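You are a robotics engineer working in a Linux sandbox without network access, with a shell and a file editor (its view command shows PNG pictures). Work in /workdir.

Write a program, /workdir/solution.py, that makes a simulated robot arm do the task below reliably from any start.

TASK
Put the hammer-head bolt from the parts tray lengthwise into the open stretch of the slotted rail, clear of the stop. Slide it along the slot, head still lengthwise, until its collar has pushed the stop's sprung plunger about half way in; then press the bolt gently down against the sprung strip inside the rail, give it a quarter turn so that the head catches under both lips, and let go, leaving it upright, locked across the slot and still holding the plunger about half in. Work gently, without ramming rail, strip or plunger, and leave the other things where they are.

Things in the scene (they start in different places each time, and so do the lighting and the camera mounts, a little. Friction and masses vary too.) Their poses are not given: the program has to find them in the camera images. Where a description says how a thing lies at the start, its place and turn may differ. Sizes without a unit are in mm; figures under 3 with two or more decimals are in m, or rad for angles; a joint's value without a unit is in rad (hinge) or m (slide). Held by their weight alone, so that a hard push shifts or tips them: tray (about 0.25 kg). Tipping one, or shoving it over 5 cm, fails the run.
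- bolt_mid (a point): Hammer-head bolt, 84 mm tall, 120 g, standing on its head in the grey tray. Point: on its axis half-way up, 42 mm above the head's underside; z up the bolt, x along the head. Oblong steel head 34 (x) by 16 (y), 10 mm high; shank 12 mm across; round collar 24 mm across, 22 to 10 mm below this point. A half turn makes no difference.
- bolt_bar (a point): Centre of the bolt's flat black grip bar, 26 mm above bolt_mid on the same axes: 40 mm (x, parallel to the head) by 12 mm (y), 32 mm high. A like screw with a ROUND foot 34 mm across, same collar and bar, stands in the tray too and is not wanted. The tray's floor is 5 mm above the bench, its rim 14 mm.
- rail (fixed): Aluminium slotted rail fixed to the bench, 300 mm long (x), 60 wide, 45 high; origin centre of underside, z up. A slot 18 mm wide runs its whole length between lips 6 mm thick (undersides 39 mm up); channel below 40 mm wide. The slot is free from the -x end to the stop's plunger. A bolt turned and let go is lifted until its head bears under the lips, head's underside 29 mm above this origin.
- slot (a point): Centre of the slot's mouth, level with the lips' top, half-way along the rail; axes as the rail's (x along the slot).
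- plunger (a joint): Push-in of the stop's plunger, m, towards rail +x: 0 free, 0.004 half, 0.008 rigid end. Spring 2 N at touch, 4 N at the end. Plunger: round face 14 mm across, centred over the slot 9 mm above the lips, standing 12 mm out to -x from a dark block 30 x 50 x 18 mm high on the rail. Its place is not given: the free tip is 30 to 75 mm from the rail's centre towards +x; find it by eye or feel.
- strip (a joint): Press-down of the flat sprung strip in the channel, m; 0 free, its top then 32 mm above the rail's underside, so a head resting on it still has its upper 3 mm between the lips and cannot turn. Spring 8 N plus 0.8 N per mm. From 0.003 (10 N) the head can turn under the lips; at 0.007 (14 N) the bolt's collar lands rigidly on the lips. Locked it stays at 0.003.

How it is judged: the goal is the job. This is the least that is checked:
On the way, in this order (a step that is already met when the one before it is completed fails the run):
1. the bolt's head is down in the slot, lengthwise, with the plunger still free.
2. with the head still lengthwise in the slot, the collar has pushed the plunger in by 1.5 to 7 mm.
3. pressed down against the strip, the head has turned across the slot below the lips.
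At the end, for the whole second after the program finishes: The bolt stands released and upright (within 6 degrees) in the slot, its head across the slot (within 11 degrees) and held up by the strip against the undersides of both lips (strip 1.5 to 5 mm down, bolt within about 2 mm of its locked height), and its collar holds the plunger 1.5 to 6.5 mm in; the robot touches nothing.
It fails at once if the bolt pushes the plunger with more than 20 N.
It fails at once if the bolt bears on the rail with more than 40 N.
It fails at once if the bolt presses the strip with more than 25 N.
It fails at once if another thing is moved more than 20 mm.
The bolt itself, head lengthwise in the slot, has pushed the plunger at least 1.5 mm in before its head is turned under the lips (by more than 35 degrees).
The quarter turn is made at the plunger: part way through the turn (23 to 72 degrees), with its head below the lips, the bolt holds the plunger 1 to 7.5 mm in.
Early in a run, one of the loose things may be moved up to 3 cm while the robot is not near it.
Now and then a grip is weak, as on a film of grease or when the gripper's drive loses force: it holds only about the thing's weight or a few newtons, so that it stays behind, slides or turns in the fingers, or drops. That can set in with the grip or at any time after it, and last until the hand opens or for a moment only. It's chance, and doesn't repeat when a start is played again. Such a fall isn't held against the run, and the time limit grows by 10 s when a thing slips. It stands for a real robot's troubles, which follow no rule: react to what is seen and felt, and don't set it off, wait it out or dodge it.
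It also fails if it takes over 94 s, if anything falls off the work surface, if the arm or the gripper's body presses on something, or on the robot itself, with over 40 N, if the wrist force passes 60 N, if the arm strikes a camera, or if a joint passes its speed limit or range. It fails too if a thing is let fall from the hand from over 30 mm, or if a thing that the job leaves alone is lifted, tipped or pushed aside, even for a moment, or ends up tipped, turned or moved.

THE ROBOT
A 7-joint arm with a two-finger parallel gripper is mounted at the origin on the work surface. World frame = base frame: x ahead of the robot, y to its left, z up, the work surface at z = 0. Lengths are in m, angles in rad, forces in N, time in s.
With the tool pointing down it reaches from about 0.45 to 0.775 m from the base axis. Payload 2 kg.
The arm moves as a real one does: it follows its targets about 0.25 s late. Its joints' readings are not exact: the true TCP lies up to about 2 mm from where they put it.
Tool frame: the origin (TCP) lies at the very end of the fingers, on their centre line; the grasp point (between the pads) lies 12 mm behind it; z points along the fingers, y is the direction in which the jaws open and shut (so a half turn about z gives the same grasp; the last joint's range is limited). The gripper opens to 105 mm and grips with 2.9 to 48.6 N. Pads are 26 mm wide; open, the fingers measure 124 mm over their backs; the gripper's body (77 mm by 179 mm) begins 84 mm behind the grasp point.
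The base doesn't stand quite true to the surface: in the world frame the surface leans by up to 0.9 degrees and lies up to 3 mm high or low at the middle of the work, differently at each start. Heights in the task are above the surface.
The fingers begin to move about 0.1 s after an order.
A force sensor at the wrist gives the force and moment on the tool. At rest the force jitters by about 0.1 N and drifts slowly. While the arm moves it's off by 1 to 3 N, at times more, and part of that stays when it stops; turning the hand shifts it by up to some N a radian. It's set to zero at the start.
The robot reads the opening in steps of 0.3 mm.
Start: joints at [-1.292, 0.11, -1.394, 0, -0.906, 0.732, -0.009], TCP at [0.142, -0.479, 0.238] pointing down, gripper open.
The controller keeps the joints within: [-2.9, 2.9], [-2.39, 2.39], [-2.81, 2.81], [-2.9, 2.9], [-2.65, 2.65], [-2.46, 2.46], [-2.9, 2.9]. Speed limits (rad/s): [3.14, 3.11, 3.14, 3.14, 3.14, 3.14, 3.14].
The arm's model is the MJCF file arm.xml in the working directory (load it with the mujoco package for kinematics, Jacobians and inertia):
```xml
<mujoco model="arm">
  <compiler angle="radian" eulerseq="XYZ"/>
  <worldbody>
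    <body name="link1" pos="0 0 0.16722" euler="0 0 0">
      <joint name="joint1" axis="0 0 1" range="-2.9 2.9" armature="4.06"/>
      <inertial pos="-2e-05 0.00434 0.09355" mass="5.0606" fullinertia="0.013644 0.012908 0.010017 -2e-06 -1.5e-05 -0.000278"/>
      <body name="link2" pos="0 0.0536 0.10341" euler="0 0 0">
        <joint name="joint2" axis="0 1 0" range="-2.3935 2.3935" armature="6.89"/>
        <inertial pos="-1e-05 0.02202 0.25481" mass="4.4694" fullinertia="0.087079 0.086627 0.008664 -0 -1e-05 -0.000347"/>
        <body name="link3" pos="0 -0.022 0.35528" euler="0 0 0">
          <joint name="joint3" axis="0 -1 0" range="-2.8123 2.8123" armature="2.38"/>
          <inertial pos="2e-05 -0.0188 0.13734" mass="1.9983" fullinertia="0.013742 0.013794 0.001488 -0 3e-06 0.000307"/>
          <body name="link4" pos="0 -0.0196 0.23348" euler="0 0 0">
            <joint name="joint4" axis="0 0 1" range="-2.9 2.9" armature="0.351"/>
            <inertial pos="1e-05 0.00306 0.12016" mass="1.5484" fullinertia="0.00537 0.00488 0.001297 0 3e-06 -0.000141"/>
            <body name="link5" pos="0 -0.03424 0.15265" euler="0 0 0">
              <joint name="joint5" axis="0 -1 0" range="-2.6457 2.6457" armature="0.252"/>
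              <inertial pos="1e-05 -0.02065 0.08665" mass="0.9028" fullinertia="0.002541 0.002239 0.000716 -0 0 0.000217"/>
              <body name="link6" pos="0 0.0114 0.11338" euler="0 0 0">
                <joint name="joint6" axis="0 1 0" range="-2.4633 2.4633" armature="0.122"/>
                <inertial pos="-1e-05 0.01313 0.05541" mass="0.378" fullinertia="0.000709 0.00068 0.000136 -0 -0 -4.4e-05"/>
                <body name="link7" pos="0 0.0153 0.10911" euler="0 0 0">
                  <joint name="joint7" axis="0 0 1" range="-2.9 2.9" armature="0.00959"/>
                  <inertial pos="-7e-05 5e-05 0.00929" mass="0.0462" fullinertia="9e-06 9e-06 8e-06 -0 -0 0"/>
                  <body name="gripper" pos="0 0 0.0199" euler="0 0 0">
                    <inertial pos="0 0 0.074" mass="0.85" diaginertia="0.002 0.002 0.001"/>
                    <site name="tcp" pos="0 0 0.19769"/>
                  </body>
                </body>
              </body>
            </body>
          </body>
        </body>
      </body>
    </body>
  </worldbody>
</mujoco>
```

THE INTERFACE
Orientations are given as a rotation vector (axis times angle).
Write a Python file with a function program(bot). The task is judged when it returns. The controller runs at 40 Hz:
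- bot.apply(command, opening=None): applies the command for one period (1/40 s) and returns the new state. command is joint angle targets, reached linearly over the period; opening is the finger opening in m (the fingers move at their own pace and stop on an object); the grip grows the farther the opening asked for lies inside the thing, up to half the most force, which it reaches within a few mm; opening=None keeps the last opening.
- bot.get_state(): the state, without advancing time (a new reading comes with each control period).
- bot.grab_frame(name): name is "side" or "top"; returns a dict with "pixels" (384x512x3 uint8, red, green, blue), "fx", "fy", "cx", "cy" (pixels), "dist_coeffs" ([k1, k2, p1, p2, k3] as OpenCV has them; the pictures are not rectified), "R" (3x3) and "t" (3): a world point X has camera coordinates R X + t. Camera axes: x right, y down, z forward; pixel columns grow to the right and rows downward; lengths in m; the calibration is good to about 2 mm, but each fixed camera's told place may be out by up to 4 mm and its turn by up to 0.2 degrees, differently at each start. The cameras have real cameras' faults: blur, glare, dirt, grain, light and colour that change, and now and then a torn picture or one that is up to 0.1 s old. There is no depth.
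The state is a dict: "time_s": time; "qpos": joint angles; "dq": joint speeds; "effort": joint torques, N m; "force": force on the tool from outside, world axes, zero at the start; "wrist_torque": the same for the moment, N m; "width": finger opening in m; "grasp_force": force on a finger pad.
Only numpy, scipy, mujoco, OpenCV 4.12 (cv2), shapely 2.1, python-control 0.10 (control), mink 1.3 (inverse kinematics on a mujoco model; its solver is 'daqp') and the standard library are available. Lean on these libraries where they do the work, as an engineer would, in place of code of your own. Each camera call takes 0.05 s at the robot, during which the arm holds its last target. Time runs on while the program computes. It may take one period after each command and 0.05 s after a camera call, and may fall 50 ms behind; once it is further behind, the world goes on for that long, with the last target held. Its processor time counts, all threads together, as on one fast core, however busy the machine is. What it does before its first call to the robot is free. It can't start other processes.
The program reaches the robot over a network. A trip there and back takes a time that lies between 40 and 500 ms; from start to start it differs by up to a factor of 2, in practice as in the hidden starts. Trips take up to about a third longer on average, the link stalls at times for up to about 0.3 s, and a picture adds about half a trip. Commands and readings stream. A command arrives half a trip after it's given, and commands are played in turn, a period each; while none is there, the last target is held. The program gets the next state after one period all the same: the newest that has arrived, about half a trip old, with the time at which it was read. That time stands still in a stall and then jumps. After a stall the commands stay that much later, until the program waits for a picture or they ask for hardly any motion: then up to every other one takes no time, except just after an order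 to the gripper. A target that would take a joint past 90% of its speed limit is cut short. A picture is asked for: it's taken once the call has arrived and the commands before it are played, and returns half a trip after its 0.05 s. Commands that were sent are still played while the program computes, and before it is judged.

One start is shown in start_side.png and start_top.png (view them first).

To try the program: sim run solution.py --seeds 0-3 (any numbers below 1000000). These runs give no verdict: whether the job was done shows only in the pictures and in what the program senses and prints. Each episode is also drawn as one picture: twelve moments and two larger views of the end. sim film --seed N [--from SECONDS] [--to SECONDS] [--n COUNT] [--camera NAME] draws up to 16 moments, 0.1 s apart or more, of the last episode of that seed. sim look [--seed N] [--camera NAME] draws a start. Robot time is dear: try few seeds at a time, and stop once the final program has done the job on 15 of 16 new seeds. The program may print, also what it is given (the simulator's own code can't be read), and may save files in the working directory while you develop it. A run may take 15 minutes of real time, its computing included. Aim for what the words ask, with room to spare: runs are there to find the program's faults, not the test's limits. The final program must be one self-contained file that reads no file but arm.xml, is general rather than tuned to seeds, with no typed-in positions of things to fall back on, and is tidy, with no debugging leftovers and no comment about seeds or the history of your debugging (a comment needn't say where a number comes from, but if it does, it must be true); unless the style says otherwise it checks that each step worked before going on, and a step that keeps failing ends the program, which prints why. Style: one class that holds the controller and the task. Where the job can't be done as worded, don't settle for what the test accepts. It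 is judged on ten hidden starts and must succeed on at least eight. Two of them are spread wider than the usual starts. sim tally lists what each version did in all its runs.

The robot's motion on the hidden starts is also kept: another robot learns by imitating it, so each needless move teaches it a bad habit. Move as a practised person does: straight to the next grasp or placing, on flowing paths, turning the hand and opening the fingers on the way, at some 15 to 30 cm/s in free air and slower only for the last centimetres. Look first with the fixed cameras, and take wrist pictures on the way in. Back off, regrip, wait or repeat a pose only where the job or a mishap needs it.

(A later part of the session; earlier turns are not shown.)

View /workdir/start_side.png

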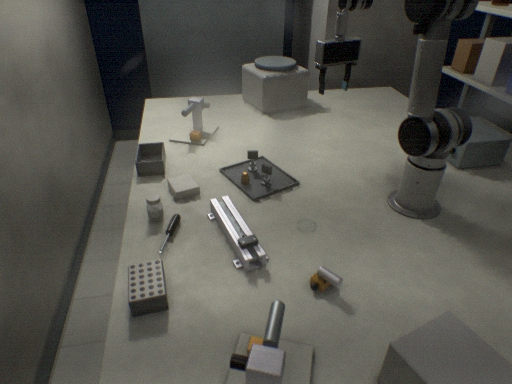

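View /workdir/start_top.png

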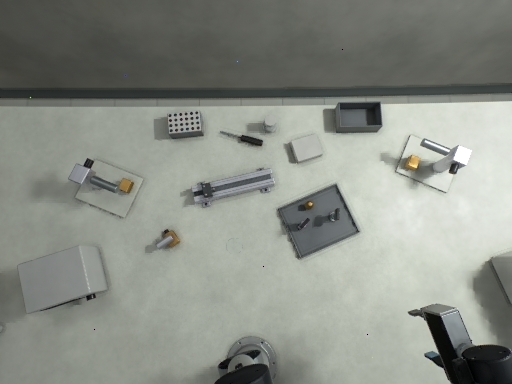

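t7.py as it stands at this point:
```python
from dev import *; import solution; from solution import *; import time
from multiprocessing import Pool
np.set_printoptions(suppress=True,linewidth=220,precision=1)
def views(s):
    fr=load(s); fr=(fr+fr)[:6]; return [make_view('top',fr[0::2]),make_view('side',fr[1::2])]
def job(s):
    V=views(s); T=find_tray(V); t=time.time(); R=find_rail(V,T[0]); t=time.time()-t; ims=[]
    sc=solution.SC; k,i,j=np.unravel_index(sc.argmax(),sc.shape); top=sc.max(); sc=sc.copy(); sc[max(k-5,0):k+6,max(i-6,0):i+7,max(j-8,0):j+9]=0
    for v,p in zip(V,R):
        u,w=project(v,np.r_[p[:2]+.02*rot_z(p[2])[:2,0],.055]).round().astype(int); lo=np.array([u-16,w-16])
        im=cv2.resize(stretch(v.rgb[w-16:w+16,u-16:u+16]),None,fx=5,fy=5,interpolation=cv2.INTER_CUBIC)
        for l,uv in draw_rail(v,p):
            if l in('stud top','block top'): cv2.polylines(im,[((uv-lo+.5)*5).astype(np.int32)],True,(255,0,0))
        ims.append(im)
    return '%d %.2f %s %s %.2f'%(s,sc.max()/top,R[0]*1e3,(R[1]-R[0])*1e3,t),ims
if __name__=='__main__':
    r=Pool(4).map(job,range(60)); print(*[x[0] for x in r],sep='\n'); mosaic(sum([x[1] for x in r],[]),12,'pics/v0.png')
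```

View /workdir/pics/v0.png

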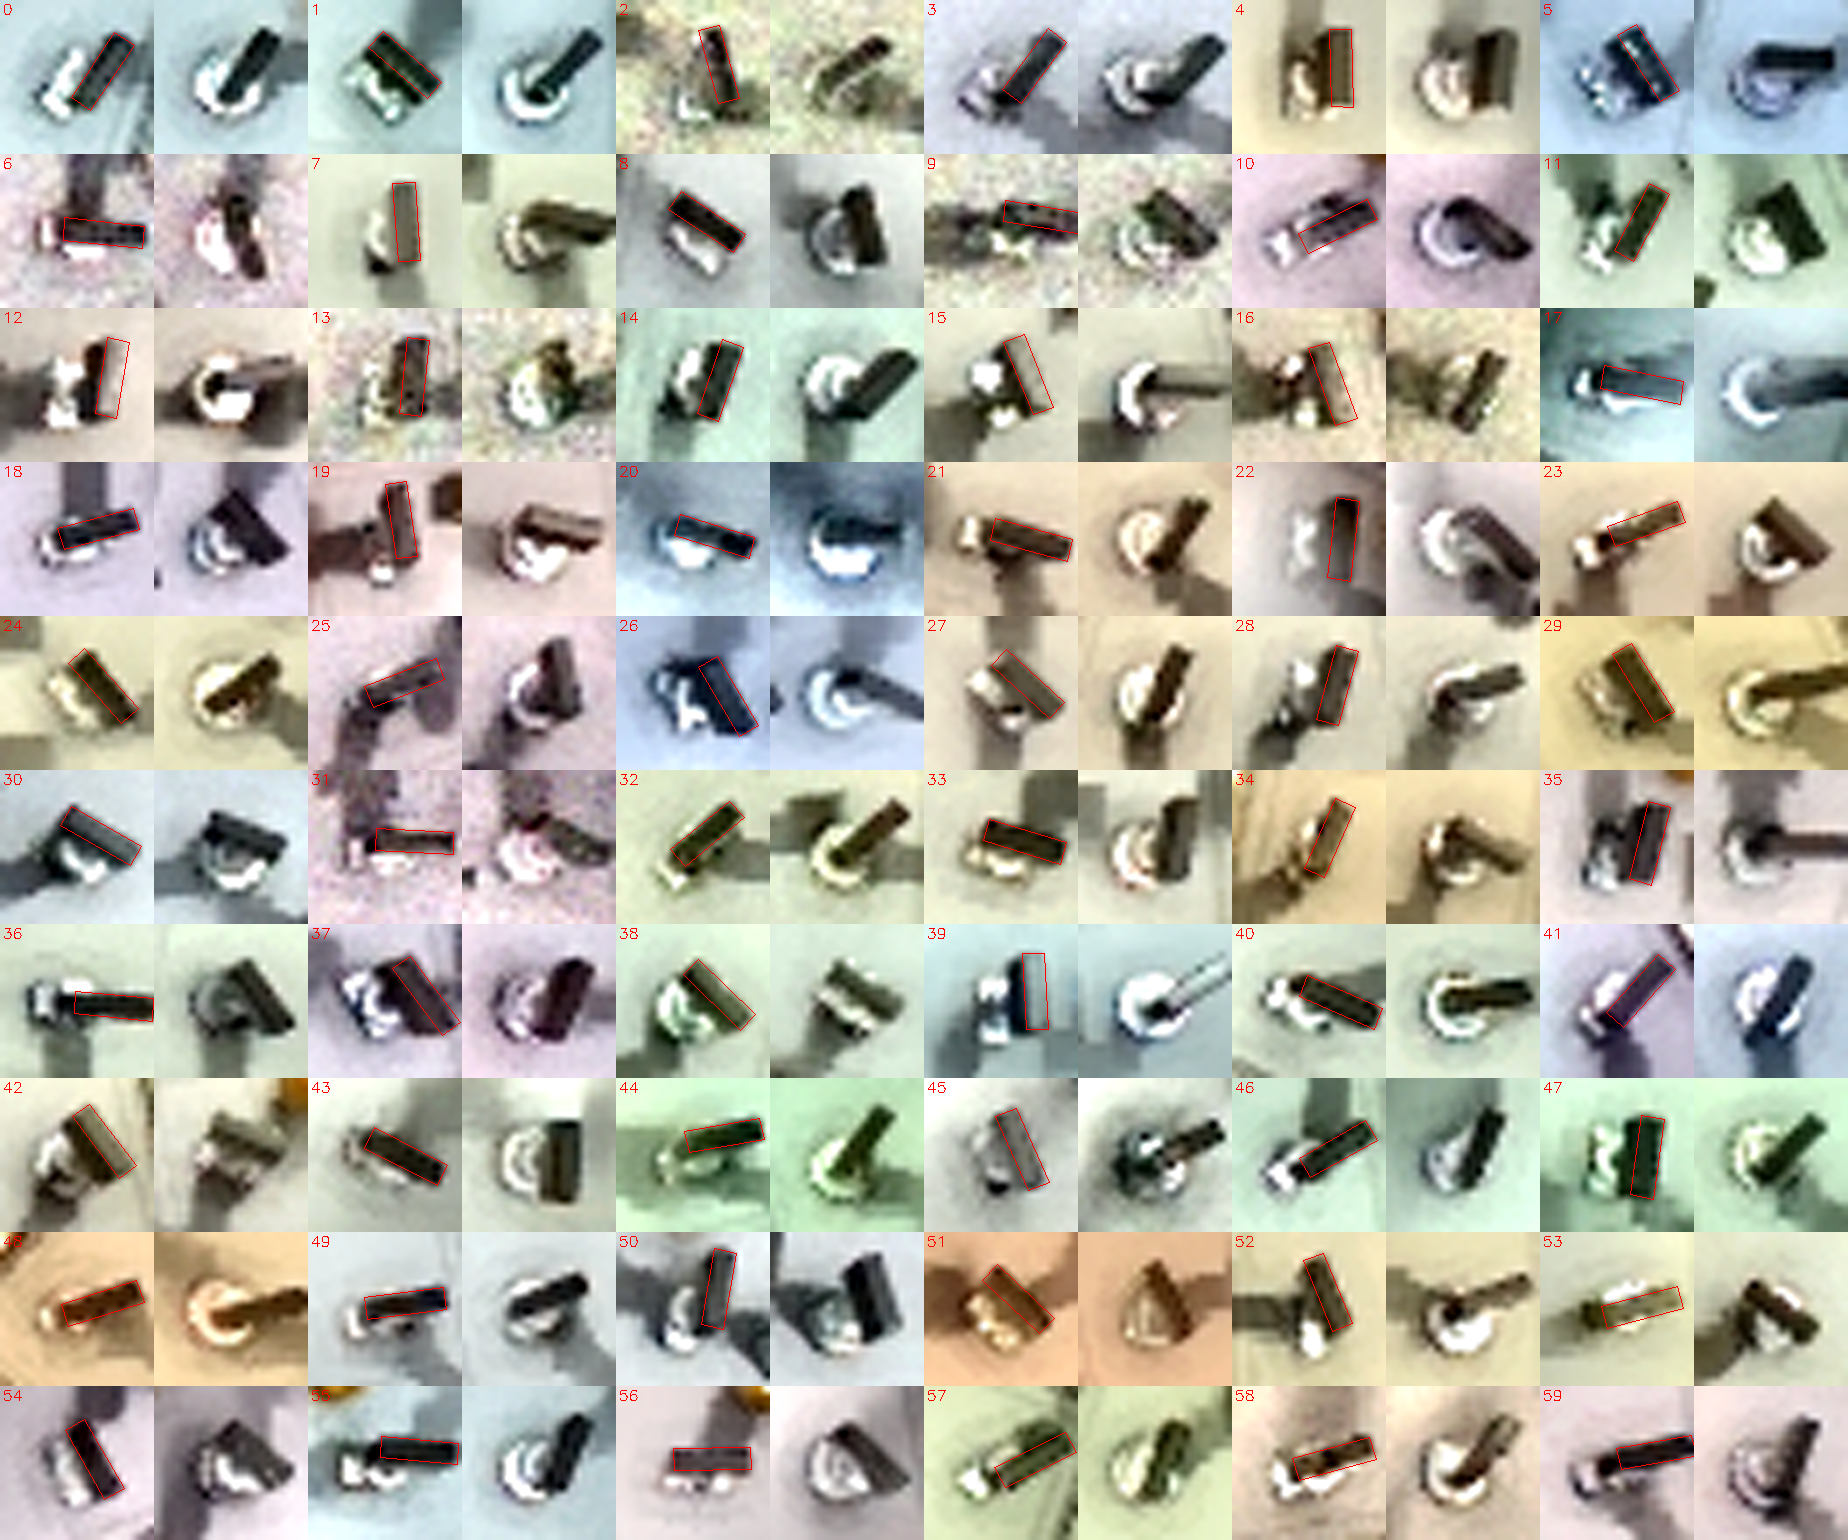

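```bash
cd /workdir; cat > t12.py <<'E'
from t7 import *
ims=[]
for s in (38,42,45,31):
    V=views(s); T=find_tray(V); b,d,sh,m=find_screws(V,T)
    for v,o in zip(V,(0,sh)):
      for p in (b,d):
        u,w=project(v,np.r_[p[:2]+o,.03]).round().astype(int)
        x=v.rgb[w-15:w+15,u-15:u+15]; lo,hi=x.min(),np.median(x)*1.5
        ims.append(cv2.resize(np.clip((x-lo)/(hi-lo)*255,0,255).astype(np.uint8),None,fx=14,fy=14,interpolation=cv2.INTER_CUBIC))
mosaic(ims,4,'pics/v0.png')
E
python t12.py; grep -n "^def \|^class " solution.py | awk -F'[:( ]' '{printf "%s:%s ",$1,$3}'
```

View /workdir/pics/v0.png

```text
48:rot_z 53:rot_y 58:nearest_half_turn 62:prism 74:box 79:disc 84:finger_pair 94:shape 107:screw_shape 113:hand_shape 150:blur 154:sharp 158:make_view 171:corrected 175:project 185:sample 190:draw 199:draw_tray 203:draw_rail 209:draw_screws 216:draw_hand 224:outside 234:make_patch 247:paint 255:shade 261:as_seen 265:explain 289:fit 306:misfits 318:plane_grid 323:work_area 327:contrast_plan 333:rectangle 337:match 347:best_pose 353:find_tray 363:spot_rail 379:find_rail 398:tray_floor 402:not_brass 409:bar_scores 434:find_screws 467:fit_hand 489:newcomers 497:find_dropped 524:likeness 539:flow 558:BoltLocker 1289:program
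```

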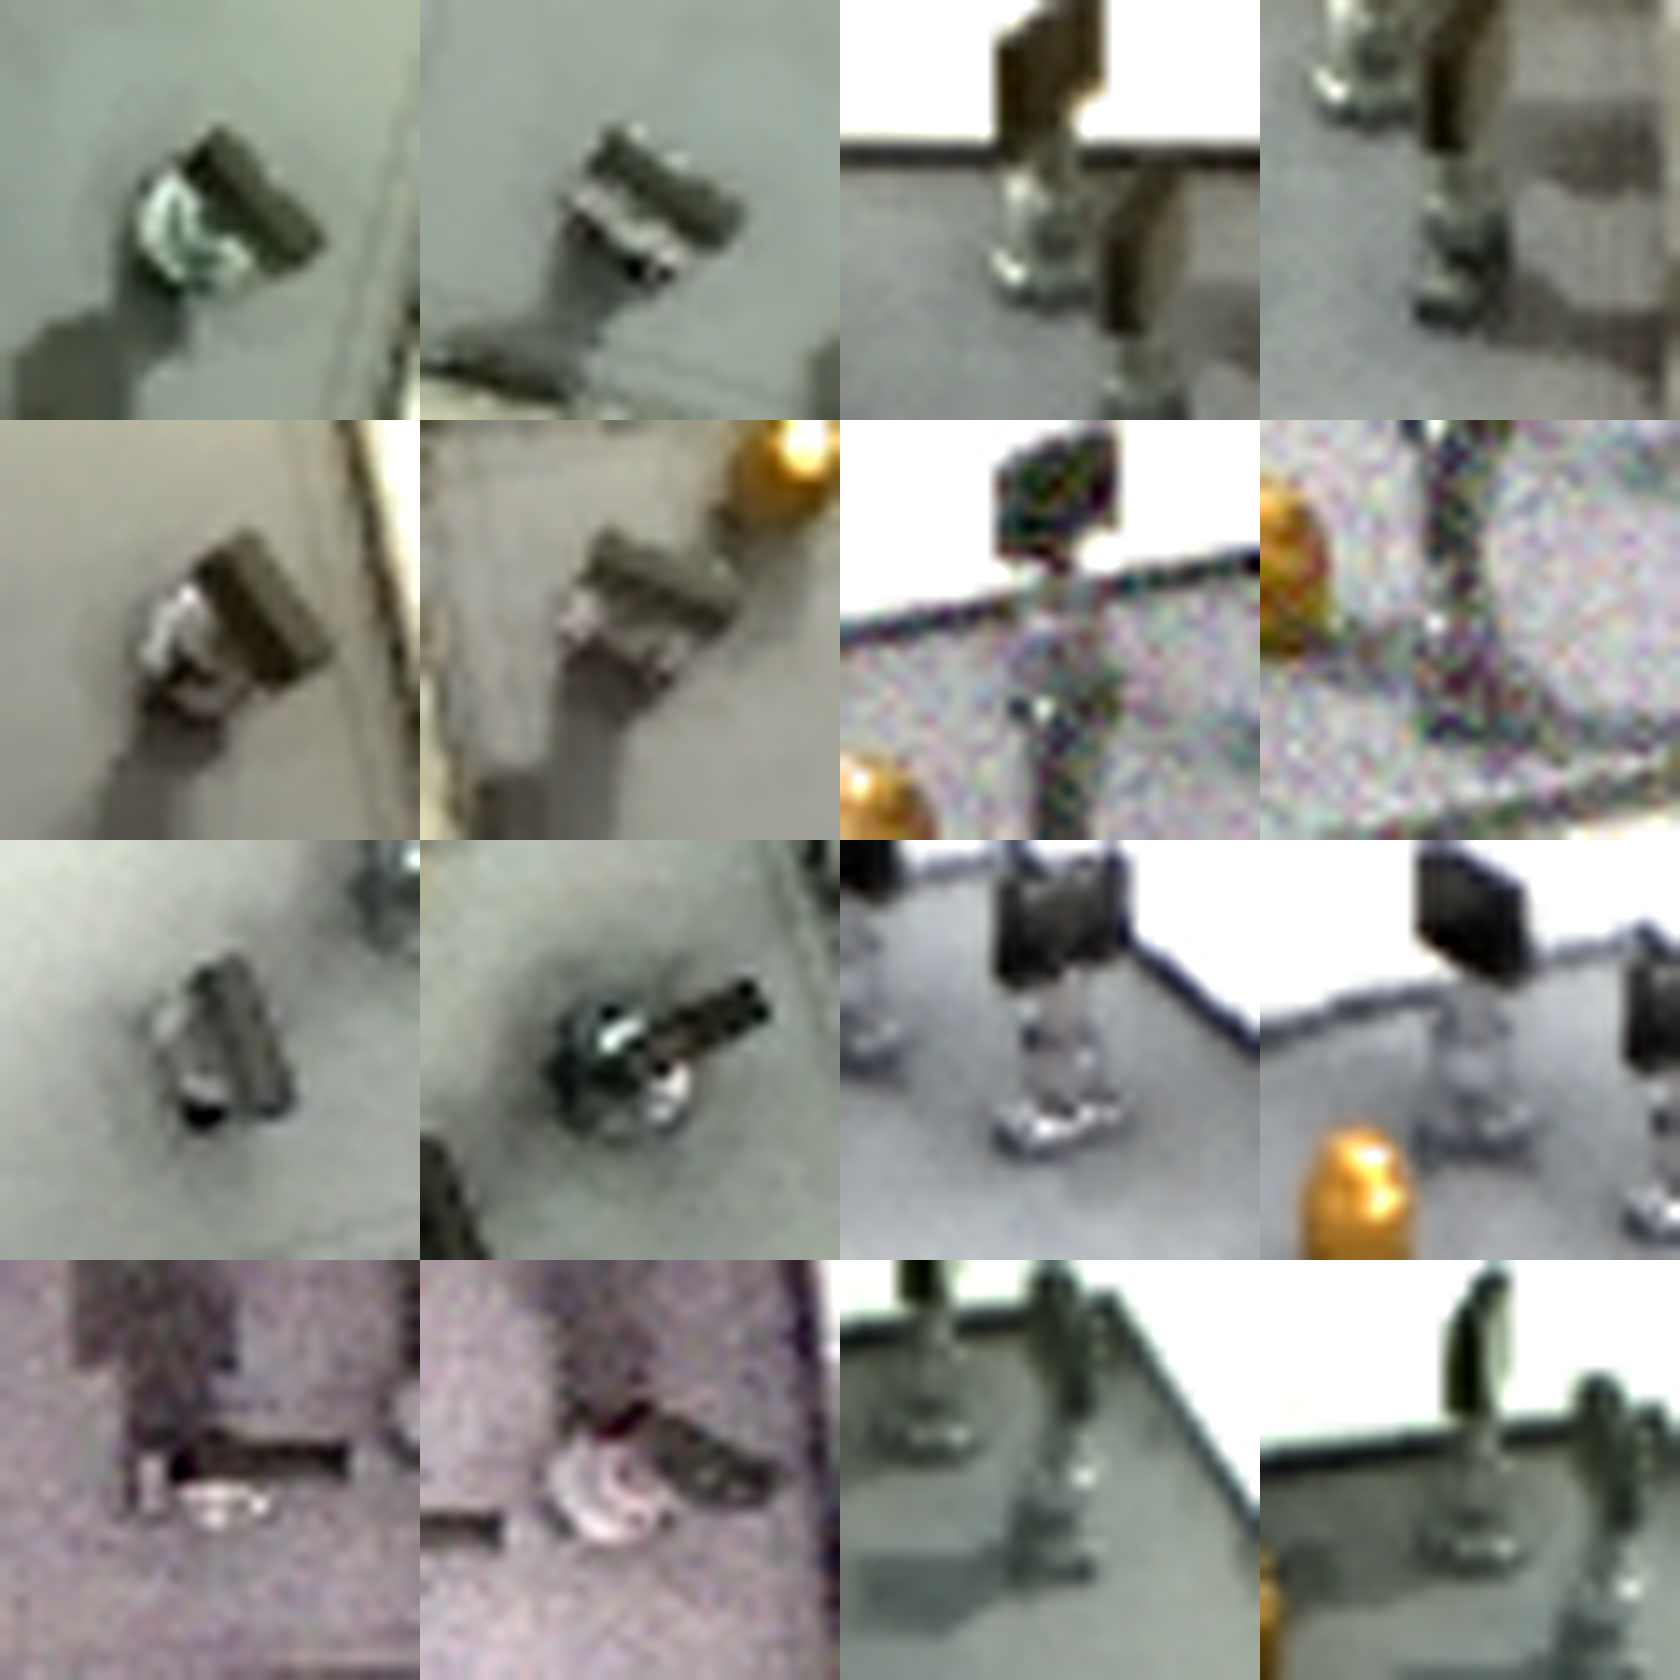

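```bash
cd /workdir; sed -n 1,620p solution.py
```

```bash
cd /workdir; cat t11.py; echo ------; cat t12.py; ls; ls data | head -100 | tr '\n' ' '
```

```text
"""Lock a hammer-head bolt in a slotted rail, against the sprung plunger of a stop.

Things are located by drawing their known shapes into the pictures and shifting them until they fit.
The gripper is sighted in the same way, and one least-squares survey over all sightings and touches
takes out the cameras' errors. The last millimetres are done by feel.
"""
import itertools
from types import SimpleNamespace as Record

import cv2
import mink
import mujoco
import numpy as np
from scipy.optimize import least_squares

cv2.setNumThreads(1)

MM = 1e-3
PERIOD = 1 / 40
UP = np.array([0., 0., 1.])
FLIP = np.diag([1., -1., -1.])      # hand frame (z up the fingers) <-> tool frame

TRAY_FLOOR, LIP_TOP, STRIP_TOP, LOCKED_AT = 5 * MM, 45 * MM, 32 * MM, 29 * MM
BAR_CENTRE, BOLT_TOP, COLLAR_RADIUS = 68 * MM, 84 * MM, 12 * MM
TIPS_ON_BOLT = BAR_CENTRE - 12 * MM  # finger tips above the head's underside
BOLT_WEIGHT = 1.2
HALF_IN = 4 * MM                    # plunger
PUSH = HALF_IN + 0.4 * MM           # the hand's way from the first touch, including the give of the grip
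PRESS_DEPTH = 5.2 * MM              # strip, including the give of the pads
PRESS_FORCE, STRIP_RATE = 11.5, 800.  # N at that depth; N/m
REST_DEPTH = 0.8 * MM               # strip, while the head only rests on it
STRIP_FRICTION = .18
CAUGHT = np.radians(12)             # turned this far, the head stays under the lips
ENTRY = -31 * MM                    # where the bolt goes in, from the plunger's tip
HEAD_LEVER = 0.25                   # from the wrist sensor to the held bolt's head
SHUT, OPEN, WIDE_OPEN = 0., 38 * MM, 56 * MM
CLEAR = 0.165                       # finger tips above the bench when carrying
BENCH_MIDDLE = np.array([.55, -.05])  # where the bench's height and lean are reckoned from
CRUISE = 0.27                       # m/s in free air
TRIES = 6

JOINT_FRICTION = np.array([8., 12., 6.8, 3., 1.6, 1.2, .25])         # N m
FRICTION_PLAY = np.array([3.4, 3.3, 3.6, 0., 2.8, 2.1, 0.]) * 1e-3   # rad of target that nearly overcome it


# ---------------------------------------------------------------- shapes (sizes in mm)

def rot_z(angle):
    c, s = np.cos(angle), np.sin(angle)
    return np.array([[c, -s, 0], [s, c, 0], [0, 0, 1.]])


def rot_y(angle):
    c, s = np.cos(angle), np.sin(angle)
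    return np.array([[c, 0, s], [0, 1., 0], [-s, 0, c]])


def nearest_half_turn(angle, reference):
    return reference + (angle - reference + np.pi / 2) % np.pi - np.pi / 2


def prism(outline, z0, z1, cap, sides):
    """Convex solid over an anticlockwise outline. Faces with the same label share a grey tone."""
    n, outline = len(outline), np.array(outline, float)
    edge = np.roll(outline, -1, 0) - outline
    return Record(
        points=np.vstack([np.c_[outline, np.full(n, z)] for z in (z0, z1)]) * MM,
        faces=[np.arange(n, 2 * n), np.arange(n)]
        + [np.array([i, (i + 1) % n, (i + 1) % n + n, i + n]) for i in range(n)],
        normals=np.vstack([UP, -UP, np.c_[edge[:, 1], -edge[:, 0], np.zeros(n)]]),
        labels=[cap, cap] + sides)


def box(x0, x1, y0, y1, z0, z1, name):
    return prism([(x1, y0), (x1, y1), (x0, y1), (x0, y0)], z0, z1, f'{name} top',
                 [f'{name} {side}' for side in ('+x', '+y', '-x', '-y')])


def disc(radius, z0, z1, name, x=0, y=0):
    a = np.arange(12) * np.pi / 6
    return prism(1.02 * radius * np.c_[np.cos(a), np.sin(a)] + [x, y], z0, z1, f'{name} top', [f'{name} side'] * 12)


def finger_pair(outline, half_width, name):
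    """A (y, z) outline drawn out along x, and its twin on the other finger."""
    pair = []
    for sign in (1, -1):
        part = prism(outline, -half_width, half_width, f'{name} {sign}', [f'{name} {sign} {i}' for i in range(4)])
        part.points, part.normals = (np.roll(a, 1, 1) * [sign, sign, 1] for a in (part.points, part.normals))
        pair.append(part)
    return pair


def shape(*tiers):
    """Join convex parts. Tiers are listed from the bottom up, the order in which they hide each other."""
    parts = [(k, part) for k, tier in enumerate(tiers) for part in tier]
    starts = np.cumsum([0] + [len(part.points) for _, part in parts])
    points = np.vstack([part.points for _, part in parts])
    faces = [face + start for (_, part), start in zip(parts, starts) for face in part.faces]
    return Record(points=points, faces=faces, anchors=points[[face[0] for face in faces]],
                  normals=np.vstack([part.normals for _, part in parts]),
                  labels=[label for _, part in parts for label in part.labels],
                  tier=np.array([k for k, part in parts for _ in part.faces]),
                  mid_y=np.array([part.points[:, 1].mean() for _, part in parts for _ in part.faces]))


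def screw_shape(*foot):
    """The bar is drawn a little small, as dark things appear in the pictures."""
    return shape(foot, [disc(6, 10, 20, 'shank')], [disc(12, 20, 32, 'collar')], [disc(6, 32, 52, 'shank')],
                 [box(-19.3, 19.3, -5.5, 5.5, 52.5, 83.5, 'bar')])


def hand_shape(opening):
    y = opening / MM / 2
    panel = box(-21.3, 21.3, -83.5, 83.5, 120, 195, 'panel')
    panel.faces, panel.normals, panel.labels = panel.faces[2::2], panel.normals[2::2], panel.labels[2::2]
    return shape(
        finger_pair([(y, 0), (y + 3, 0), (y + 3, 32), (y, 32)], 12.3, 'pad')
        + finger_pair([(y + 3, 0), (y + 8.8, 0), (y + 8.8, 32), (y + 3, 32)], 12.3, 'tip'),
        finger_pair([(y + 3, 32), (y + 8.8, 32), (y + 14, 53), (y + 6.8, 53)], 12.3, 'crank'),
        finger_pair([(y + 6.8, 53), (y + 14, 53), (y + 14, 99), (y + 6.8, 99)], 12.3, 'finger'),
        finger_pair([(y + 4, 99), (y + 33.6, 99), (y + 33.6, 106.6), (y + 4, 106.6)], 17.7, 'carriage'),
        [box(-21.2, 21.2, -89.8, 89.8, 113.6, 196, 'body')], [panel], [disc(16, 196, 206, 'neck')])


BOLT = screw_shape(box(-17, 17, -8, 8, 0, 10, 'foot'))
DECOY = screw_shape(disc(17, 0, 10, 'foot'))
SUNK_BOLT = screw_shape()           # its head is hidden in the rail
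STOP = shape([box(0, 12, -5.5, 5.5, 48.5, 59.5, 'plunger')], [box(12.5, 41.5, -24.6, 24.6, 45, 61.6, 'block')],
             [disc(3.4, 62, 65, 'stud', 33.8, y) for y in (-16, 16)])
RAIL = shape([box(x - 12, x + 12, y - 10, y + 10, 0, 6, 'tab') for x in (-115, 115) for y in (-40, 40)],
             [disc(4, 6, 11, 'cap', x, y) for x in (-115, 115) for y in (-39, 39)],
             [box(-150, 150, -30, 30, 0, 8, 'base')], [box(-144, 144, -20, 20, 8, 32, 'strip')],
             [box(-150, 150, -30, -20, 8, 39, 'wall'), box(-150, 150, 20, 30, 8, 39, 'wall')],
             [box(-150, 150, -30, -9, 39, 45, 'wall'), box(-150, 150, 9, 30, 39, 45, 'wall')])
TRAY = shape([box(-120, 120, -100, 100, 0, 5, 'floor')],
             [box(-120, 120, -100, -96, 0, 14, 'rim a'), box(-120, 120, 96, 100, 0, 14, 'rim b'),
              box(-120, -116, -100, 100, 0, 14, 'rim c'), box(116, 120, -100, 100, 0, 14, 'rim d')])
BRACKET = box(-58, -24, -15, 15, 92, 150, 'bracket').points     # on the hand, not drawn but masked
WRIST = box(-75, 75, -100, 100, 290, 480, 'wrist').points       # likewise

# The ways the bolt can rest. dip: angle of its axis from the vertical; height: of the bar's centre; width: for the jaws.
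RESTS = [Record(name=name, dip=dip, height=height * MM, width=width * MM, rotation=rot_y(dip) @ rot_z(roll))
         for name, dip, roll, height, width in (('standing', 0., 0., 68, 12), ('lying flat', 1.686, np.pi / 2, 8, 40),
                                                ('lying on edge', 1.513, 0., 21, 12))]


# ---------------------------------------------------------------- cameras

def blur(image, sigma):
    return cv2.GaussianBlur(image, (0, 0), sigma)


def sharp(image, sigma):
    return image - blur(image, sigma)


def make_view(name, frames):
    """One picture from several frames of a still scene; the median drops a torn or stale one."""
    stack = np.array([frame['pixels'] for frame in frames], np.float32)
    level = stack[:, ::4, ::4].mean((1, 2), keepdims=True)
    a, b, c = stack * (level.mean(0) / level)
    rgb = np.maximum(np.minimum(a, b), np.minimum(np.maximum(a, b), c))
    told = frames[0]
    rotation = np.array(told['R'])
    return Record(name=name, rgb=rgb, grey=rgb @ np.float32([.3, .59, .11]), R=rotation,
                  eye=-rotation.T @ told['t'], focal=np.array([told['fx'], told['fy']]),
                  centre=np.array([told['cx'], told['cy']]), lens=tuple(told['dist_coeffs']))


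def corrected(view, error):
    return Record(**{**vars(view), 'eye': view.eye + error[:3], 'R': cv2.Rodrigues(error[3:])[0] @ view.R})


def project(view, points):
    ray = (points - view.eye) @ view.R.T
    x, y = ray[..., 0] / ray[..., 2], ray[..., 1] / ray[..., 2]
    k1, k2, p1, p2, k3 = view.lens
    r = x * x + y * y
    gain = 1 + r * (k1 + r * (k2 + r * k3))
    return np.stack([x * gain + 2 * p1 * x * y + p2 * (r + 2 * x * x),
                     y * gain + p1 * (r + 2 * y * y) + 2 * p2 * x * y], -1) * view.focal + view.centre


def sample(view, image, points):
    return cv2.remap(image, project(view, points).astype(np.float32), None, cv2.INTER_LINEAR,
                     borderMode=cv2.BORDER_REPLICATE)


def draw(view, thing, rotation, origin, tag=''):
    """The faces that the camera sees, far to near, as (label, polygon in pixels)."""
    eye = (view.eye - origin) @ rotation
    pixels = project(view, thing.points @ rotation.T + origin)
    facing = ((eye - thing.anchors) * thing.normals).sum(1) > 0
    order = np.lexsort((-abs(thing.mid_y - eye[1]), thing.tier))
    return [(tag + thing.labels[i], pixels[thing.faces[i]]) for i in order if facing[i]]


def draw_tray(view, pose, z=0.):
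    return draw(view, TRAY, rot_z(pose[2]), np.r_[pose[:2], z])


def draw_rail(view, pose, z=0.):
    """pose: x and y of the plunger's tip, yaw, and the tip's distance from the rail's centre."""
    rotation, tip = rot_z(pose[2]), np.r_[pose[:2], z]
    return draw(view, RAIL, rotation, tip - pose[3] * rotation[:, 0]) + draw(view, STOP, rotation, tip)


def draw_screws(view, things, poses, z):
    """poses: x, y and yaw of each standing screw."""
    far_first = np.argsort([-np.linalg.norm(pose[:2] - view.eye[:2]) for pose in poses])
    return [face for k in far_first
            for face in draw(view, things[k], rot_z(poses[k][2]), np.r_[poses[k][:2], z], f'{k} ')]


def draw_hand(view, hand, rotation, origin, between=()):
    """The hand, with the faces of whatever lies between its fingers put in at their depth."""
    faces = draw(view, hand, rotation, origin)
    far = ' -1' if ((view.eye - origin) @ rotation)[1] > 0 else ' 1'
    behind = [face for face in faces if face[0].startswith(('pad' + far, 'tip' + far))]
    return behind + list(between) + [face for face in faces if not face[0].startswith(('pad' + far, 'tip' + far))]


def outside(view, *solids):
    """Mask of the pixels that none of the convex point sets covers."""
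    mask = np.ones(view.grey.shape, np.uint8)
    for points in solids:
        cv2.fillConvexPoly(mask, cv2.convexHull(project(view, points).round().astype(np.int32)), 0)
    return mask


# ---------------------------------------------------------------- fitting drawings to pictures

def make_patch(view, faces, margin=5, fine=6, wide=2.5, trust=None, noise=None):
    """The part of a picture around some faces. Drawings are made `fine` times finer than its pixels."""
    corners = np.vstack([polygon for _, polygon in faces])
    low = np.maximum(np.floor(corners.min(0) - margin), 0).astype(int)
    high = np.ceil(corners.max(0) + margin).astype(int)
    window = np.s_[low[1]:high[1], low[0]:high[0]]
    image = view.grey[window]
    rows, cols = (np.arange(n * fine) // fine for n in image.shape)
    return Record(view=view, low=low, image=image, fine=fine, wide=wide, index={}, fixed_noise=noise,
                  owner=(rows[:, None] * image.shape[1] + cols).ravel(),
                  trust=np.ones_like(image) if trust is None else trust[window].astype(np.float32))


def paint(patch, faces):
    canvas = np.zeros(np.multiply(patch.image.shape, patch.fine), np.uint8)
    for label, polygon in faces:
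        corners = (((polygon - patch.low + .5) * patch.fine - .5) * 16).round().astype(np.int32)
        cv2.fillConvexPoly(canvas, corners, patch.index.setdefault(label, len(patch.index) + 1), shift=4)
    return canvas


def shade(patch, faces):
    table = np.full(256, patch.tones.mean(), np.float32)
    table[:len(patch.tones)] = patch.tones
    return cv2.resize(cv2.LUT(paint(patch, faces), table), patch.image.shape[::-1], interpolation=cv2.INTER_AREA)


def as_seen(patch, drawing, soft):
    return sharp(blur(drawing, np.hypot(.5, soft)), patch.wide + soft)


def explain(patch, faces, soft=0., noise=None):
    """Give each face the tone that best explains the picture's edges; return the robust misfit."""
    canvas = paint(patch, faces)
    n = len(patch.index) + 1
    cover = np.bincount(patch.owner * n + canvas.ravel(), minlength=patch.image.size * n) / patch.fine ** 2
    cover = cover.reshape(*patch.image.shape, n)[..., 1:].astype(np.float32)
    basis = as_seen(patch, cover, soft).reshape(-1, n - 1)
    seen = sharp(blur(patch.image, soft) if soft else patch.image, patch.wide + soft).ravel()
    ties = .02 * np.eye(n - 1)
    for black in ('0 bar', '1 bar', 'block'):       # all faces of a black part look much the same
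        member = np.array([label.startswith(black) for label in patch.index], float)
        ties += 2 * (np.diag(member) - np.outer(member, member) / max(member.sum(), 1))
    weight = trust = patch.trust.ravel()
    for _ in range(3):
        weighted = basis.T * weight
        solver = np.linalg.inv(weighted @ basis + ties).astype(np.float32) @ weighted
        tones = solver @ seen
        rest = seen - basis @ tones
        spread = noise or patch.fixed_noise or 1.5 * np.median(abs(rest[trust > 0])) + .3
        weight = trust / (1 + (rest / (3 * spread)) ** 2)
    vars(patch).update(basis=basis, solver=solver, tones=np.r_[0, tones], rest=rest, weight=weight, noise=spread)
    return 9 * float(trust @ np.log1p((rest / (3 * spread)) ** 2))


def fit(patches, drawing, guess, steps, softness=(1.5, 1.5, .8, .8, 0, 0, 0)):
    """Gauss-Newton from blurred to sharp on the parameters of drawing(view, parameters)."""
    values, steps = np.array(guess, float), np.array(steps, float)
    for soft in softness:
        normal, pull = .05 * np.eye(len(values)), 0
        for patch in patches:
            explain(patch, drawing(patch.view, values), soft)
            slopes = np.array([as_seen(patch, shade(patch, drawing(patch.view, values + step))
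                                       - shade(patch, drawing(patch.view, values - step)), soft).ravel() / 2
                               for step in np.diag(steps)]).T
            slopes -= patch.basis @ (patch.solver @ slopes)
            weighted = slopes.T * patch.weight / patch.noise ** 2
            normal, pull = normal + weighted @ slopes, pull + weighted @ patch.rest
< truncated lines 302-350 >
...r_[grid[i, j, :2], yaws[k]]


def find_tray(views):
    """The tray's x, y and yaw as each view has it."""
    grid = work_area(12 * MM, 6 * MM)
    plans = [contrast_plan(view, grid, 5, .05) for view in views]
    guess = best_pose(grid, np.radians(np.arange(0, 180, 4)),
                      lambda yaw: np.minimum(*(match(plan, 6 * MM, [(-1, 0, .12, .1)], yaw, 5) for plan in plans)))
    return [fit([make_patch(view, draw_tray(view, guess), margin=6, fine=3)], draw_tray, guess,
                [1.5 * MM, 1.5 * MM, .01], (2, 1.5, 1, .5, 0)) for view in views]


def spot_rail(views, tray):
    """Rough x and y of the stop's block and the rail's yaw: a dark spot on a dark line between light ones."""
    step = 4 * MM
    grid = work_area(LIP_TOP, step)
    in_tray = (grid - np.r_[tray[:2], 0]) @ rot_z(tray[2])
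    free = 1 - rectangle(in_tray[..., 0], in_tray[..., 1], .135, .115, step).astype(np.float32)
    free *= np.linalg.norm(grid, axis=2) < .83
    lines = free * sum(contrast_plan(view, grid, 3, .03) for view in views)
    darks = [cv2.morphologyEx(blur(sample(view, np.log(view.grey + 15), grid + 11 * MM * UP), 2), cv2.MORPH_BLACKHAT,
                              np.ones((19, 19))) for view in views]
    spots = free * blur(darks[0] * darks[1], 1.5)
    slot = [(.4, -.12, .09, .03), (-1.1, -.12, .09, .009)]
    return best_pose(grid, np.radians(np.arange(0, 360, 4)),
                     lambda yaw: np.maximum(match(lines, step, slot, yaw, 3), 0) * np.sqrt(spots))


def find_rail(views, tray):
    """The rail's pose (see draw_rail) as each view has it."""
    block = spot_rail(views, tray)
    guess = np.r_[block[:2] - 27 * MM * rot_z(block[2])[:2, 0], block[2], 52 * MM]
    patches = [make_patch(view, draw_rail(view, guess), margin=9, fine=4) for view in views]
    poses = []
    for patch in patches:
        pose = fit([patch], lambda view, p: draw_rail(view, np.r_[p, guess[3]]), guess[:3], [MM, MM, .008], (2, 1.5, 1, .5))
        near_stop = make_patch(patch.view, draw(patch.view, STOP, rot_z(pose[2]), np.r_[pose[:2], 0]), margin=7)
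        along = [np.r_[pose[:2] + way * rot_z(pose[2])[:2, 0], pose[2], 30 * MM] for way in np.arange(-18, 19, 2) * MM]
        poses.append(along[misfits([near_stop], draw_rail, along, robust=False).argmin()][:3])
    reaches = np.arange(27, 80, 5) * MM
    reach = reaches[sum(misfits([patch], draw_rail, [np.r_[pose, r] for r in reaches], .7)
                        for patch, pose in zip(patches, poses)).argmin()]
    poses = [np.r_[pose, reach] for pose in poses]
    return [fit([make_patch(view, draw_rail(view, pose), margin=4)], draw_rail, pose, [MM, MM, .008, MM], (.5, 0, 0, 0))
            for view, pose in zip(views, poses)]


def tray_floor(tray):
    return plane_grid(np.arange(-.11, .111, 2 * MM), np.arange(-.09, .091, 2 * MM), TRAY_FLOOR, tray)


def not_brass(view, tray):
    colour = blur(view.rgb, .8) + 10
    warmth = np.log(colour[..., 0] / colour[..., 2])
    brass = warmth > np.median(sample(view, warmth, tray_floor(tray))) + .3
    return 1 - cv2.dilate(brass.astype(np.uint8), np.ones((3, 3)))


def bar_scores(view, tray, yaws, trust):
    """How much a dark grip bar shows over each point of the tray's floor, for each yaw."""
    faces, floor = draw_tray(view, tray), tray_floor(tray)
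    patch = make_patch(view, faces + draw_tray(view, tray, .09), fine=3, trust=trust)
    explain(patch, faces)
    empty = blur(shade(patch, faces), .6)
    level = np.median(patch.image - empty) - 128
    empty += level + cv2.medianBlur(np.clip(patch.image - empty - level, 0, 255).astype(np.uint8), 21)
    light = patch.trust * np.clip(np.log((patch.image + 10) / np.maximum(empty + 10, 10)), -.4, .3)
    where = (project(view, floor + BAR_CENTRE * UP) - patch.low).astype(np.float32)
    middle = floor.mean((0, 1))
    corner = project(view, middle + BAR_CENTRE * UP) - 15.5
    scores = []
    for yaw in yaws:
        masks = np.zeros((2, 124, 124), np.uint8)
        for label, polygon in draw(view, BOLT, rot_z(yaw), middle):
            cv2.fillConvexPoly(masks[int(label.startswith('bar'))], ((polygon - corner) * 4).astype(np.int32), 1)
        steel, bar = masks.reshape(2, 31, 4, 31, 4).mean((2, 4), dtype=np.float32)
        ring = blur(bar, 1.8) * (1 - bar) * (1 - steel)
        score = cv2.filter2D(light, -1, ring / ring.sum() - bar / bar.sum())
        score = .6 * cv2.dilate(score, np.ones((3, 3))) + .4 * score
        scores.append(np.sqrt(np.maximum(cv2.remap(score, where, None, cv2.INTER_LINEAR), 0)))
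    return np.array(scores)


def find_screws(views, trays):
    """Poses (x, y, yaw) of bolt and decoy in the top view, the side view's shift, and the margin between them."""
    yaws, floor = np.arange(12) * np.pi / 12, tray_floor(trays[0])
    trusts = [not_brass(view, tray) for view, tray in zip(views, trays)]
    scores = sum(bar_scores(view, tray, yaws, trust) for view, tray, trust in zip(views, trays, trusts))
    guess = []
    for _ in range(2):
        k, i, j = np.unravel_index(scores.argmax(), scores.shape)
        guess += [*floor[i, j, :2], yaws[k]]
        scores[:, np.linalg.norm(floor - floor[i, j], axis=2) < 40 * MM] = 0
    guess = np.r_[guess, (trays[1] - trays[0])[:2]]
    ground = {view.name: draw_tray(view, tray) for view, tray in zip(views, trays)}

    def drawing(view, p, things=(BOLT, DECOY)):
        shift = np.r_[p[6:], 0] * (view.name == 'side')
        return ground[view.name] + draw_screws(view, things, [p[:3] + shift, p[3:6] + shift], TRAY_FLOOR)

    patches = [make_patch(view, drawing(view, guess, (DECOY, DECOY))[len(ground[view.name]):], wide=3, trust=trust)
               for view, trust in zip(views, trusts)]
    steps = [MM, MM, .06] * 2 + [MM, MM]
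    options = []
    for things, order in (((BOLT, DECOY), [0, 1, 2, 3, 4, 5, 6, 7]), ((DECOY, BOLT), [3, 4, 5, 0, 1, 2, 6, 7])):
        def version(view, p):
            return drawing(view, p, things)
        p = fit(patches, version, guess, steps, (1, 1, .6))
        turned = [p + np.eye(8)[order[2]] * turn for turn in (0, -.5, -.25, .25, .5)]
        p = fit(patches, version, turned[misfits(patches, version, turned).argmin()], steps, (.5, 0, 0, 0))
        options.append((p, things, order))
    cost = misfits(patches, lambda view, option: drawing(view, *option[:2]), options)
    p, _, order = options[cost.argmin()]
    return p[order[:3]], p[order[3:6]], p[6:], np.ptp(cost)


def fit_hand(view, position, rotation, opening, scene=None, guesses=((),), steps=()):
    """Where the finger tips' centre appears. scene(parameters, hand rotation, hand origin) gives the faces
    behind the fingers and those between them; its parameters are fitted along, from the best of `guesses`."""
    hand = hand_shape(opening)
    sight = (position - view.eye) / np.linalg.norm(position - view.eye)

    def drawing(view, p):
        rolled, origin = cv2.Rodrigues(sight * p[2])[0] @ rotation, position + p[:2] @ view.R[:2]
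        behind, between = scene(p[3:], rolled, origin) if scene else ([], [])
        return behind + draw_hand(view, hand, rolled, origin, between)

    hidden = [WRIST] * (view.name == 'top') + [BRACKET] * bool(((view.eye - position) @ rotation)[0] < .1)
    trust = outside(view, *(points @ rotation.T + position for points in hidden))
    extent = draw(view, hand, rotation, position) + (scene(guesses[-1], rotation, position)[1] if scene else [])
    patch = make_patch(view, extent, margin=5, fine=5, wide=2, trust=trust)
    shift = fit([patch], lambda view, p: drawing(view, np.r_[p, 0, guesses[0]]), [0, 0], [MM, MM], (1.5, 1.5, .7))
    starts = [np.r_[shift, 0, guess] for guess in guesses]
    start = starts[misfits([patch], drawing, starts).argmin()]
    p = fit([patch], drawing, start, [MM, MM, .008, *steps], (.7, 0, 0, 0) if scene else (0, 0))
    return position + p[:2] @ view.R[:2], p[3:]


def newcomers(view, empty):
    """The view as a ratio to a picture of the scene without the bolt, slow changes of light taken out."""
    ratio = (view.grey + 10) / (empty + 10)
    ratio = np.clip(128 * ratio / np.median(ratio), 0, 255)
    light = cv2.medianBlur(ratio.astype(np.uint8), 41)
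    return Record(**{**vars(view), 'grey': np.clip(128 * ratio / np.maximum(light, 1), 20, 200).astype(np.float32)})


def find_dropped(views, ground, allowed):
    """The way the bolt rests (one of RESTS), and its bar centre's x and y and its yaw, in newcomers() views.
    ground(points) is the height of what it would rest on; allowed(points) masks the search."""
    options = []
    for rest in RESTS:
        def drawing(view, p, rest=rest):
            rotation = rot_z(p[2]) @ rest.rotation
            centre = np.r_[p[:2], ground(np.r_[p[:2], 0]) + rest.height]
            return draw(view, BOLT, rotation, centre - BAR_CENTRE * rotation[:, 2], '0 ')

        grid = work_area(0., 3 * MM)
        grid[..., 2] = ground(grid) + rest.height
        dark = np.prod([sample(view, blur(np.maximum(128 - view.grey, 0) ** 2, 1.5), grid) for view in views], 0)
        dark = blur(dark * allowed(grid).astype(np.float32), 2)
        xy = grid[np.unravel_index(dark.argmax(), dark.shape)][:2]
        turns = [np.r_[xy, yaw] for yaw in np.radians(np.arange(0, 360, 15))]
        patches = [make_patch(view, [face for p in turns for face in drawing(view, p)], fine=4, wide=5, noise=10.)
                   for view in views]
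        cost = misfits(patches, drawing, turns, .7)
        bare = sum(9 * np.log1p((sharp(patch.image, patch.wide) / 30) ** 2).sum() for patch in patches)
        best = cost.argmin()
        for start in (turns[best], turns[(best + 12) % 24]):
            p = fit(patches, drawing, start, [MM, MM, .04], (1.5, 1.5, 1, 1, .5, 0, 0))
            options.append((bare - misfits(patches, drawing, [p])[0], rest, p))
    return max(options, key=lambda option: option[0])


def likeness(before, after, mask, reach=2):
    """Best correlation of two pictures' detail within a mask, and the shift in pixels that gives it."""
    x, y, w, h = cv2.boundingRect(mask)
    window = np.s_[y - reach:y + h + reach, x - reach:x + w + reach]
    a, b = (cv2.resize(sharp(blur(view.grey, .8), 3)[window], None, fx=6, fy=6, interpolation=cv2.INTER_CUBIC)
            for view in (before, after))
    inner = np.s_[6 * reach:-6 * reach]
    score = cv2.matchTemplate(b, a[inner, inner], cv2.TM_CCOEFF_NORMED,
                              mask=np.kron(mask[y:y + h, x:x + w], np.ones((6, 6), np.uint8)))
    _, best, _, at = cv2.minMaxLoc(score)
    return best, np.array(at) / 6 - reach


# ---------------------------------------------------------------- the robot and the job

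def flow(*stops):
    """A smooth path, one point a period: each stretch sets off while the one before is slowing down."""
    stops = [np.r_[stop, 0][:5] for stop in stops]
    stretches, clock = [], 0.
    for change in np.diff(stops, axis=0):
        span = max(np.linalg.norm(change[:3]) / CRUISE, np.linalg.norm(change[3:] / [1.3, .7]))
        ramp = np.clip(np.sqrt(span * .5), .15, .5)
        stretches.append((change, clock, max(span, ramp), ramp))
        clock += max(span, ramp)
    time = np.arange(PERIOD, max(sum(stretch[1:]) for stretch in stretches) + PERIOD, PERIOD)[:, None]

    def travelled(t, ramp):
        rise = np.clip(t, 0, ramp)
        return rise / 2 - np.sin(np.pi * rise / ramp) * ramp / (2 * np.pi) + np.maximum(t - ramp, 0)

    return stops[0] + sum(change * (travelled(time - begin, ramp) - travelled(time - begin - span, ramp)) / span
                          for change, begin, span, ramp in stretches)


class BoltLocker:
    """Controller and task. A pose is [x, y, z, yaw] of the finger tips' centre, the hand pointing down.
    A step that doesn't work out raises RuntimeError, and run() takes the job up again from where it stands."""

    def __init__(self, bot):
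        self.bot = bot
        self.model = mujoco.MjModel.from_xml_path('arm.xml')
        self.data = mujoco.MjData(self.model)
        self.ik = mink.Configuration(self.model)
        self.reach = mink.FrameTask('tcp', 'site', 1., .5, lm_damping=1e-6)
        self.posture = mink.PostureTask(self.model, cost=[1e-4, 1e-4, 1e-4, .01, .005, .005, 1e-4])
        self.limits = [mink.ConfigurationLimit(self.model)]
        self.unknowns = {'top': np.zeros(6), 'side': np.zeros(6), 'bench': np.zeros(3)}
        self.facts = [lambda u: np.r_[u['top'], u['side']] / np.tile([3 * MM] * 3 + [.002] * 3, 2),
                      lambda u: u['bench'] / [2 * MM, .009, .009]]
        self.hand_sightings = []
        self.history = []
        self.take(bot.get_state())
        self.ik.update(self.state['qpos'])
        self.posture.set_target(self.state['qpos'])
        self.home = self.command = self.sent_before = self.pose
        self.lean = 0.
        self.lag, self.lags = .3, []
        self.friction_now = self.grip = self.standing = None
        self.holding = self.in_rail = self.caught = self.lost = False
        self.tare()

    # ------------------------------------------------------------ sensing and moving

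    def take(self, state):
        self.stalled = bool(self.history) and state['time_s'] <= self.history[-1].time
        self.state = state
        self.data.qpos[:] = state['qpos']
        mujoco.mj_kinematics(self.model, self.data)
        self.rotation = self.data.site_xmat[0].reshape(3, 3) @ FLIP
        yaw = np.arctan2(self.rotation[1, 0], self.rotation[0, 0])
        if self.history:
            yaw = np.unwrap([self.pose[3], yaw])[1]
        self.pose = np.r_[self.data.site_xpos[0], yaw]
        if not self.stalled:
            self.history.append(Record(time=state['time_s'], pose=self.pose, qpos=state['qpos'], effort=state['effort'],
                                       wrench=np.r_[state['force'], state['wrist_torque']]))

    def solve_joints(self, pose, lean):
        """Move self.ik on to a nearby pose; return how far it misses."""
        self.reach.set_target(mink.SE3.from_rotation_and_translation(
            mink.SO3.from_matrix(rot_z(pose[3]) @ rot_y(lean) @ FLIP), pose[:3]))
        for _ in range(2):
            step = mink.solve_ik(self.ik, [self.reach, self.posture], 1., 'daqp', 1e-8, limits=self.limits)
            self.ik.integrate_inplace(step, 1.)
        return np.linalg.norm(self.reach.compute_error(self.ik))

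    def send(self, pose, opening=None):
        self.sent_before, self.command = self.command, np.array(pose, float)
        before = self.ik.q.copy()
        self.solve_joints(self.command, self.lean)
        joints = self.ik.q.copy()
        if self.friction_now is not None:
            self.friction_now = np.clip(self.friction_now + (joints - before) / 2e-4, -1, 1)
            if self.load()[2] < 2.5:
                self.friction_then += .1 * (self.friction_now - self.friction_then)
            joints += FRICTION_PLAY * (self.friction_now - self.friction_then)
        self.take(self.bot.apply(joints, opening))
```

```text
from t7 import *
def job(s):
    V=views(s); T=find_tray(V); b,d,sh,m=find_screws(V,T); R=find_rail(V,T[0]); ims=[]
    for p in (b,d):
        v=V[0]; u,w=project(v,np.r_[p[:2],.035]).round().astype(int); lo=np.array([u-11,w-11])
        im=cv2.resize(stretch(v.rgb[w-11:w+11,u-11:u+11])//1,None,fx=7,fy=7,interpolation=cv2.INTER_CUBIC)
        if p is b:
            for l,uv in draw_screws(v,[BOLT],[b],.005):
                if 'bar top' in l: cv2.polylines(im,[((uv-lo+.5)*7).astype(np.int32)],True,(255,0,0))
            cv2.putText(im,str(s),(2,14),0,.5,(255,0,0))
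        ims.append(im)
    return (s,round(m),round(abs(R[1]-R[0])[:2].max()*1e3),round(abs(R[1]-R[0])[2]*1e3)),ims
if __name__=='__main__':
    r=Pool(4).map(job,range(60)); print(*[x[0] for x in r]); mosaic(sum([x[1] for x in r],[]),12,'pics/v0.png')
------
from t7 import *
ims=[]
for s in (38,42,45,31):
    V=views(s); T=find_tray(V); b,d,sh,m=find_screws(V,T)
    for v,o in zip(V,(0,sh)):
      for p in (b,d):
        u,w=project(v,np.r_[p[:2]+o,.03]).round().astype(int)
        x=v.rgb[w-15:w+15,u-15:u+15]; lo,hi=x.min(),np.median(x)*1.5
        ims.append(cv2.resize(np.clip((x-lo)/(hi-lo)*255,0,255).astype(np.uint8),None,fx=14,fy=14,interpolation=cv2.INTER_CUBIC))
mosaic(ims,4,'pics/v0.png')
arm.xml
au.py
cap.log
cap.py
coarse.pkl
data
dbg.py
dev.py
ex.log
ex.py
f.sh
fault.txt
g.3.log
g.45.log
g.6.log
g1.py
g2.py
g3.py
ga.py
go.sh
idn.py
pics
pl.py
rp.py
run.log
scr.pkl
solution.py
start_side.png
start_top.png
t1.py
t10.py
t11.py
t12.py
t2.py
t3.py
t4.py
t5.py
t6.py
t7.py
t8.py
t9.py
v.py
vis.py
wrap.txt
e00.pkl e01.pkl e02.pkl e03.pkl r0.pkl r1.pkl r10.pkl r11.pkl r12.pkl r13.pkl r14.pkl r15.pkl r16.pkl r17.pkl r18.pkl r19.pkl r2.pkl r20.pkl r24.pkl r25.pkl r26.pkl r27.pkl r28.pkl r29.pkl r3.pkl r30.pkl r4.pkl r5.pkl r6.pkl r7.pkl r8.pkl r9.pkl s00.pkl s01.pkl s02.pkl s03.pkl s04.pkl s05.pkl s06.pkl s07.pkl s08.pkl s09.pkl s10.pkl s11.pkl s12.pkl s13.pkl s14.pkl s15.pkl s16.pkl s17.pkl s18.pkl s19.pkl s20.pkl s21.pkl s22.pkl s23.pkl s24.pkl s25.pkl s26.pkl s27.pkl s28.pkl s29.pkl s30.pkl s31.pkl s32.pkl s33.pkl s34.pkl s35.pkl s36.pkl s37.pkl s38.pkl s39.pkl s40.pkl s41.pkl s42.pkl s43.pkl s44.pkl s45.pkl s46.pkl s47.pkl s48.pkl s49.pkl s50.pkl s51.pkl s52.pkl s53.pkl s54.pkl s55.pkl s56.pkl s57.pkl s58.pkl s59.pkl
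```

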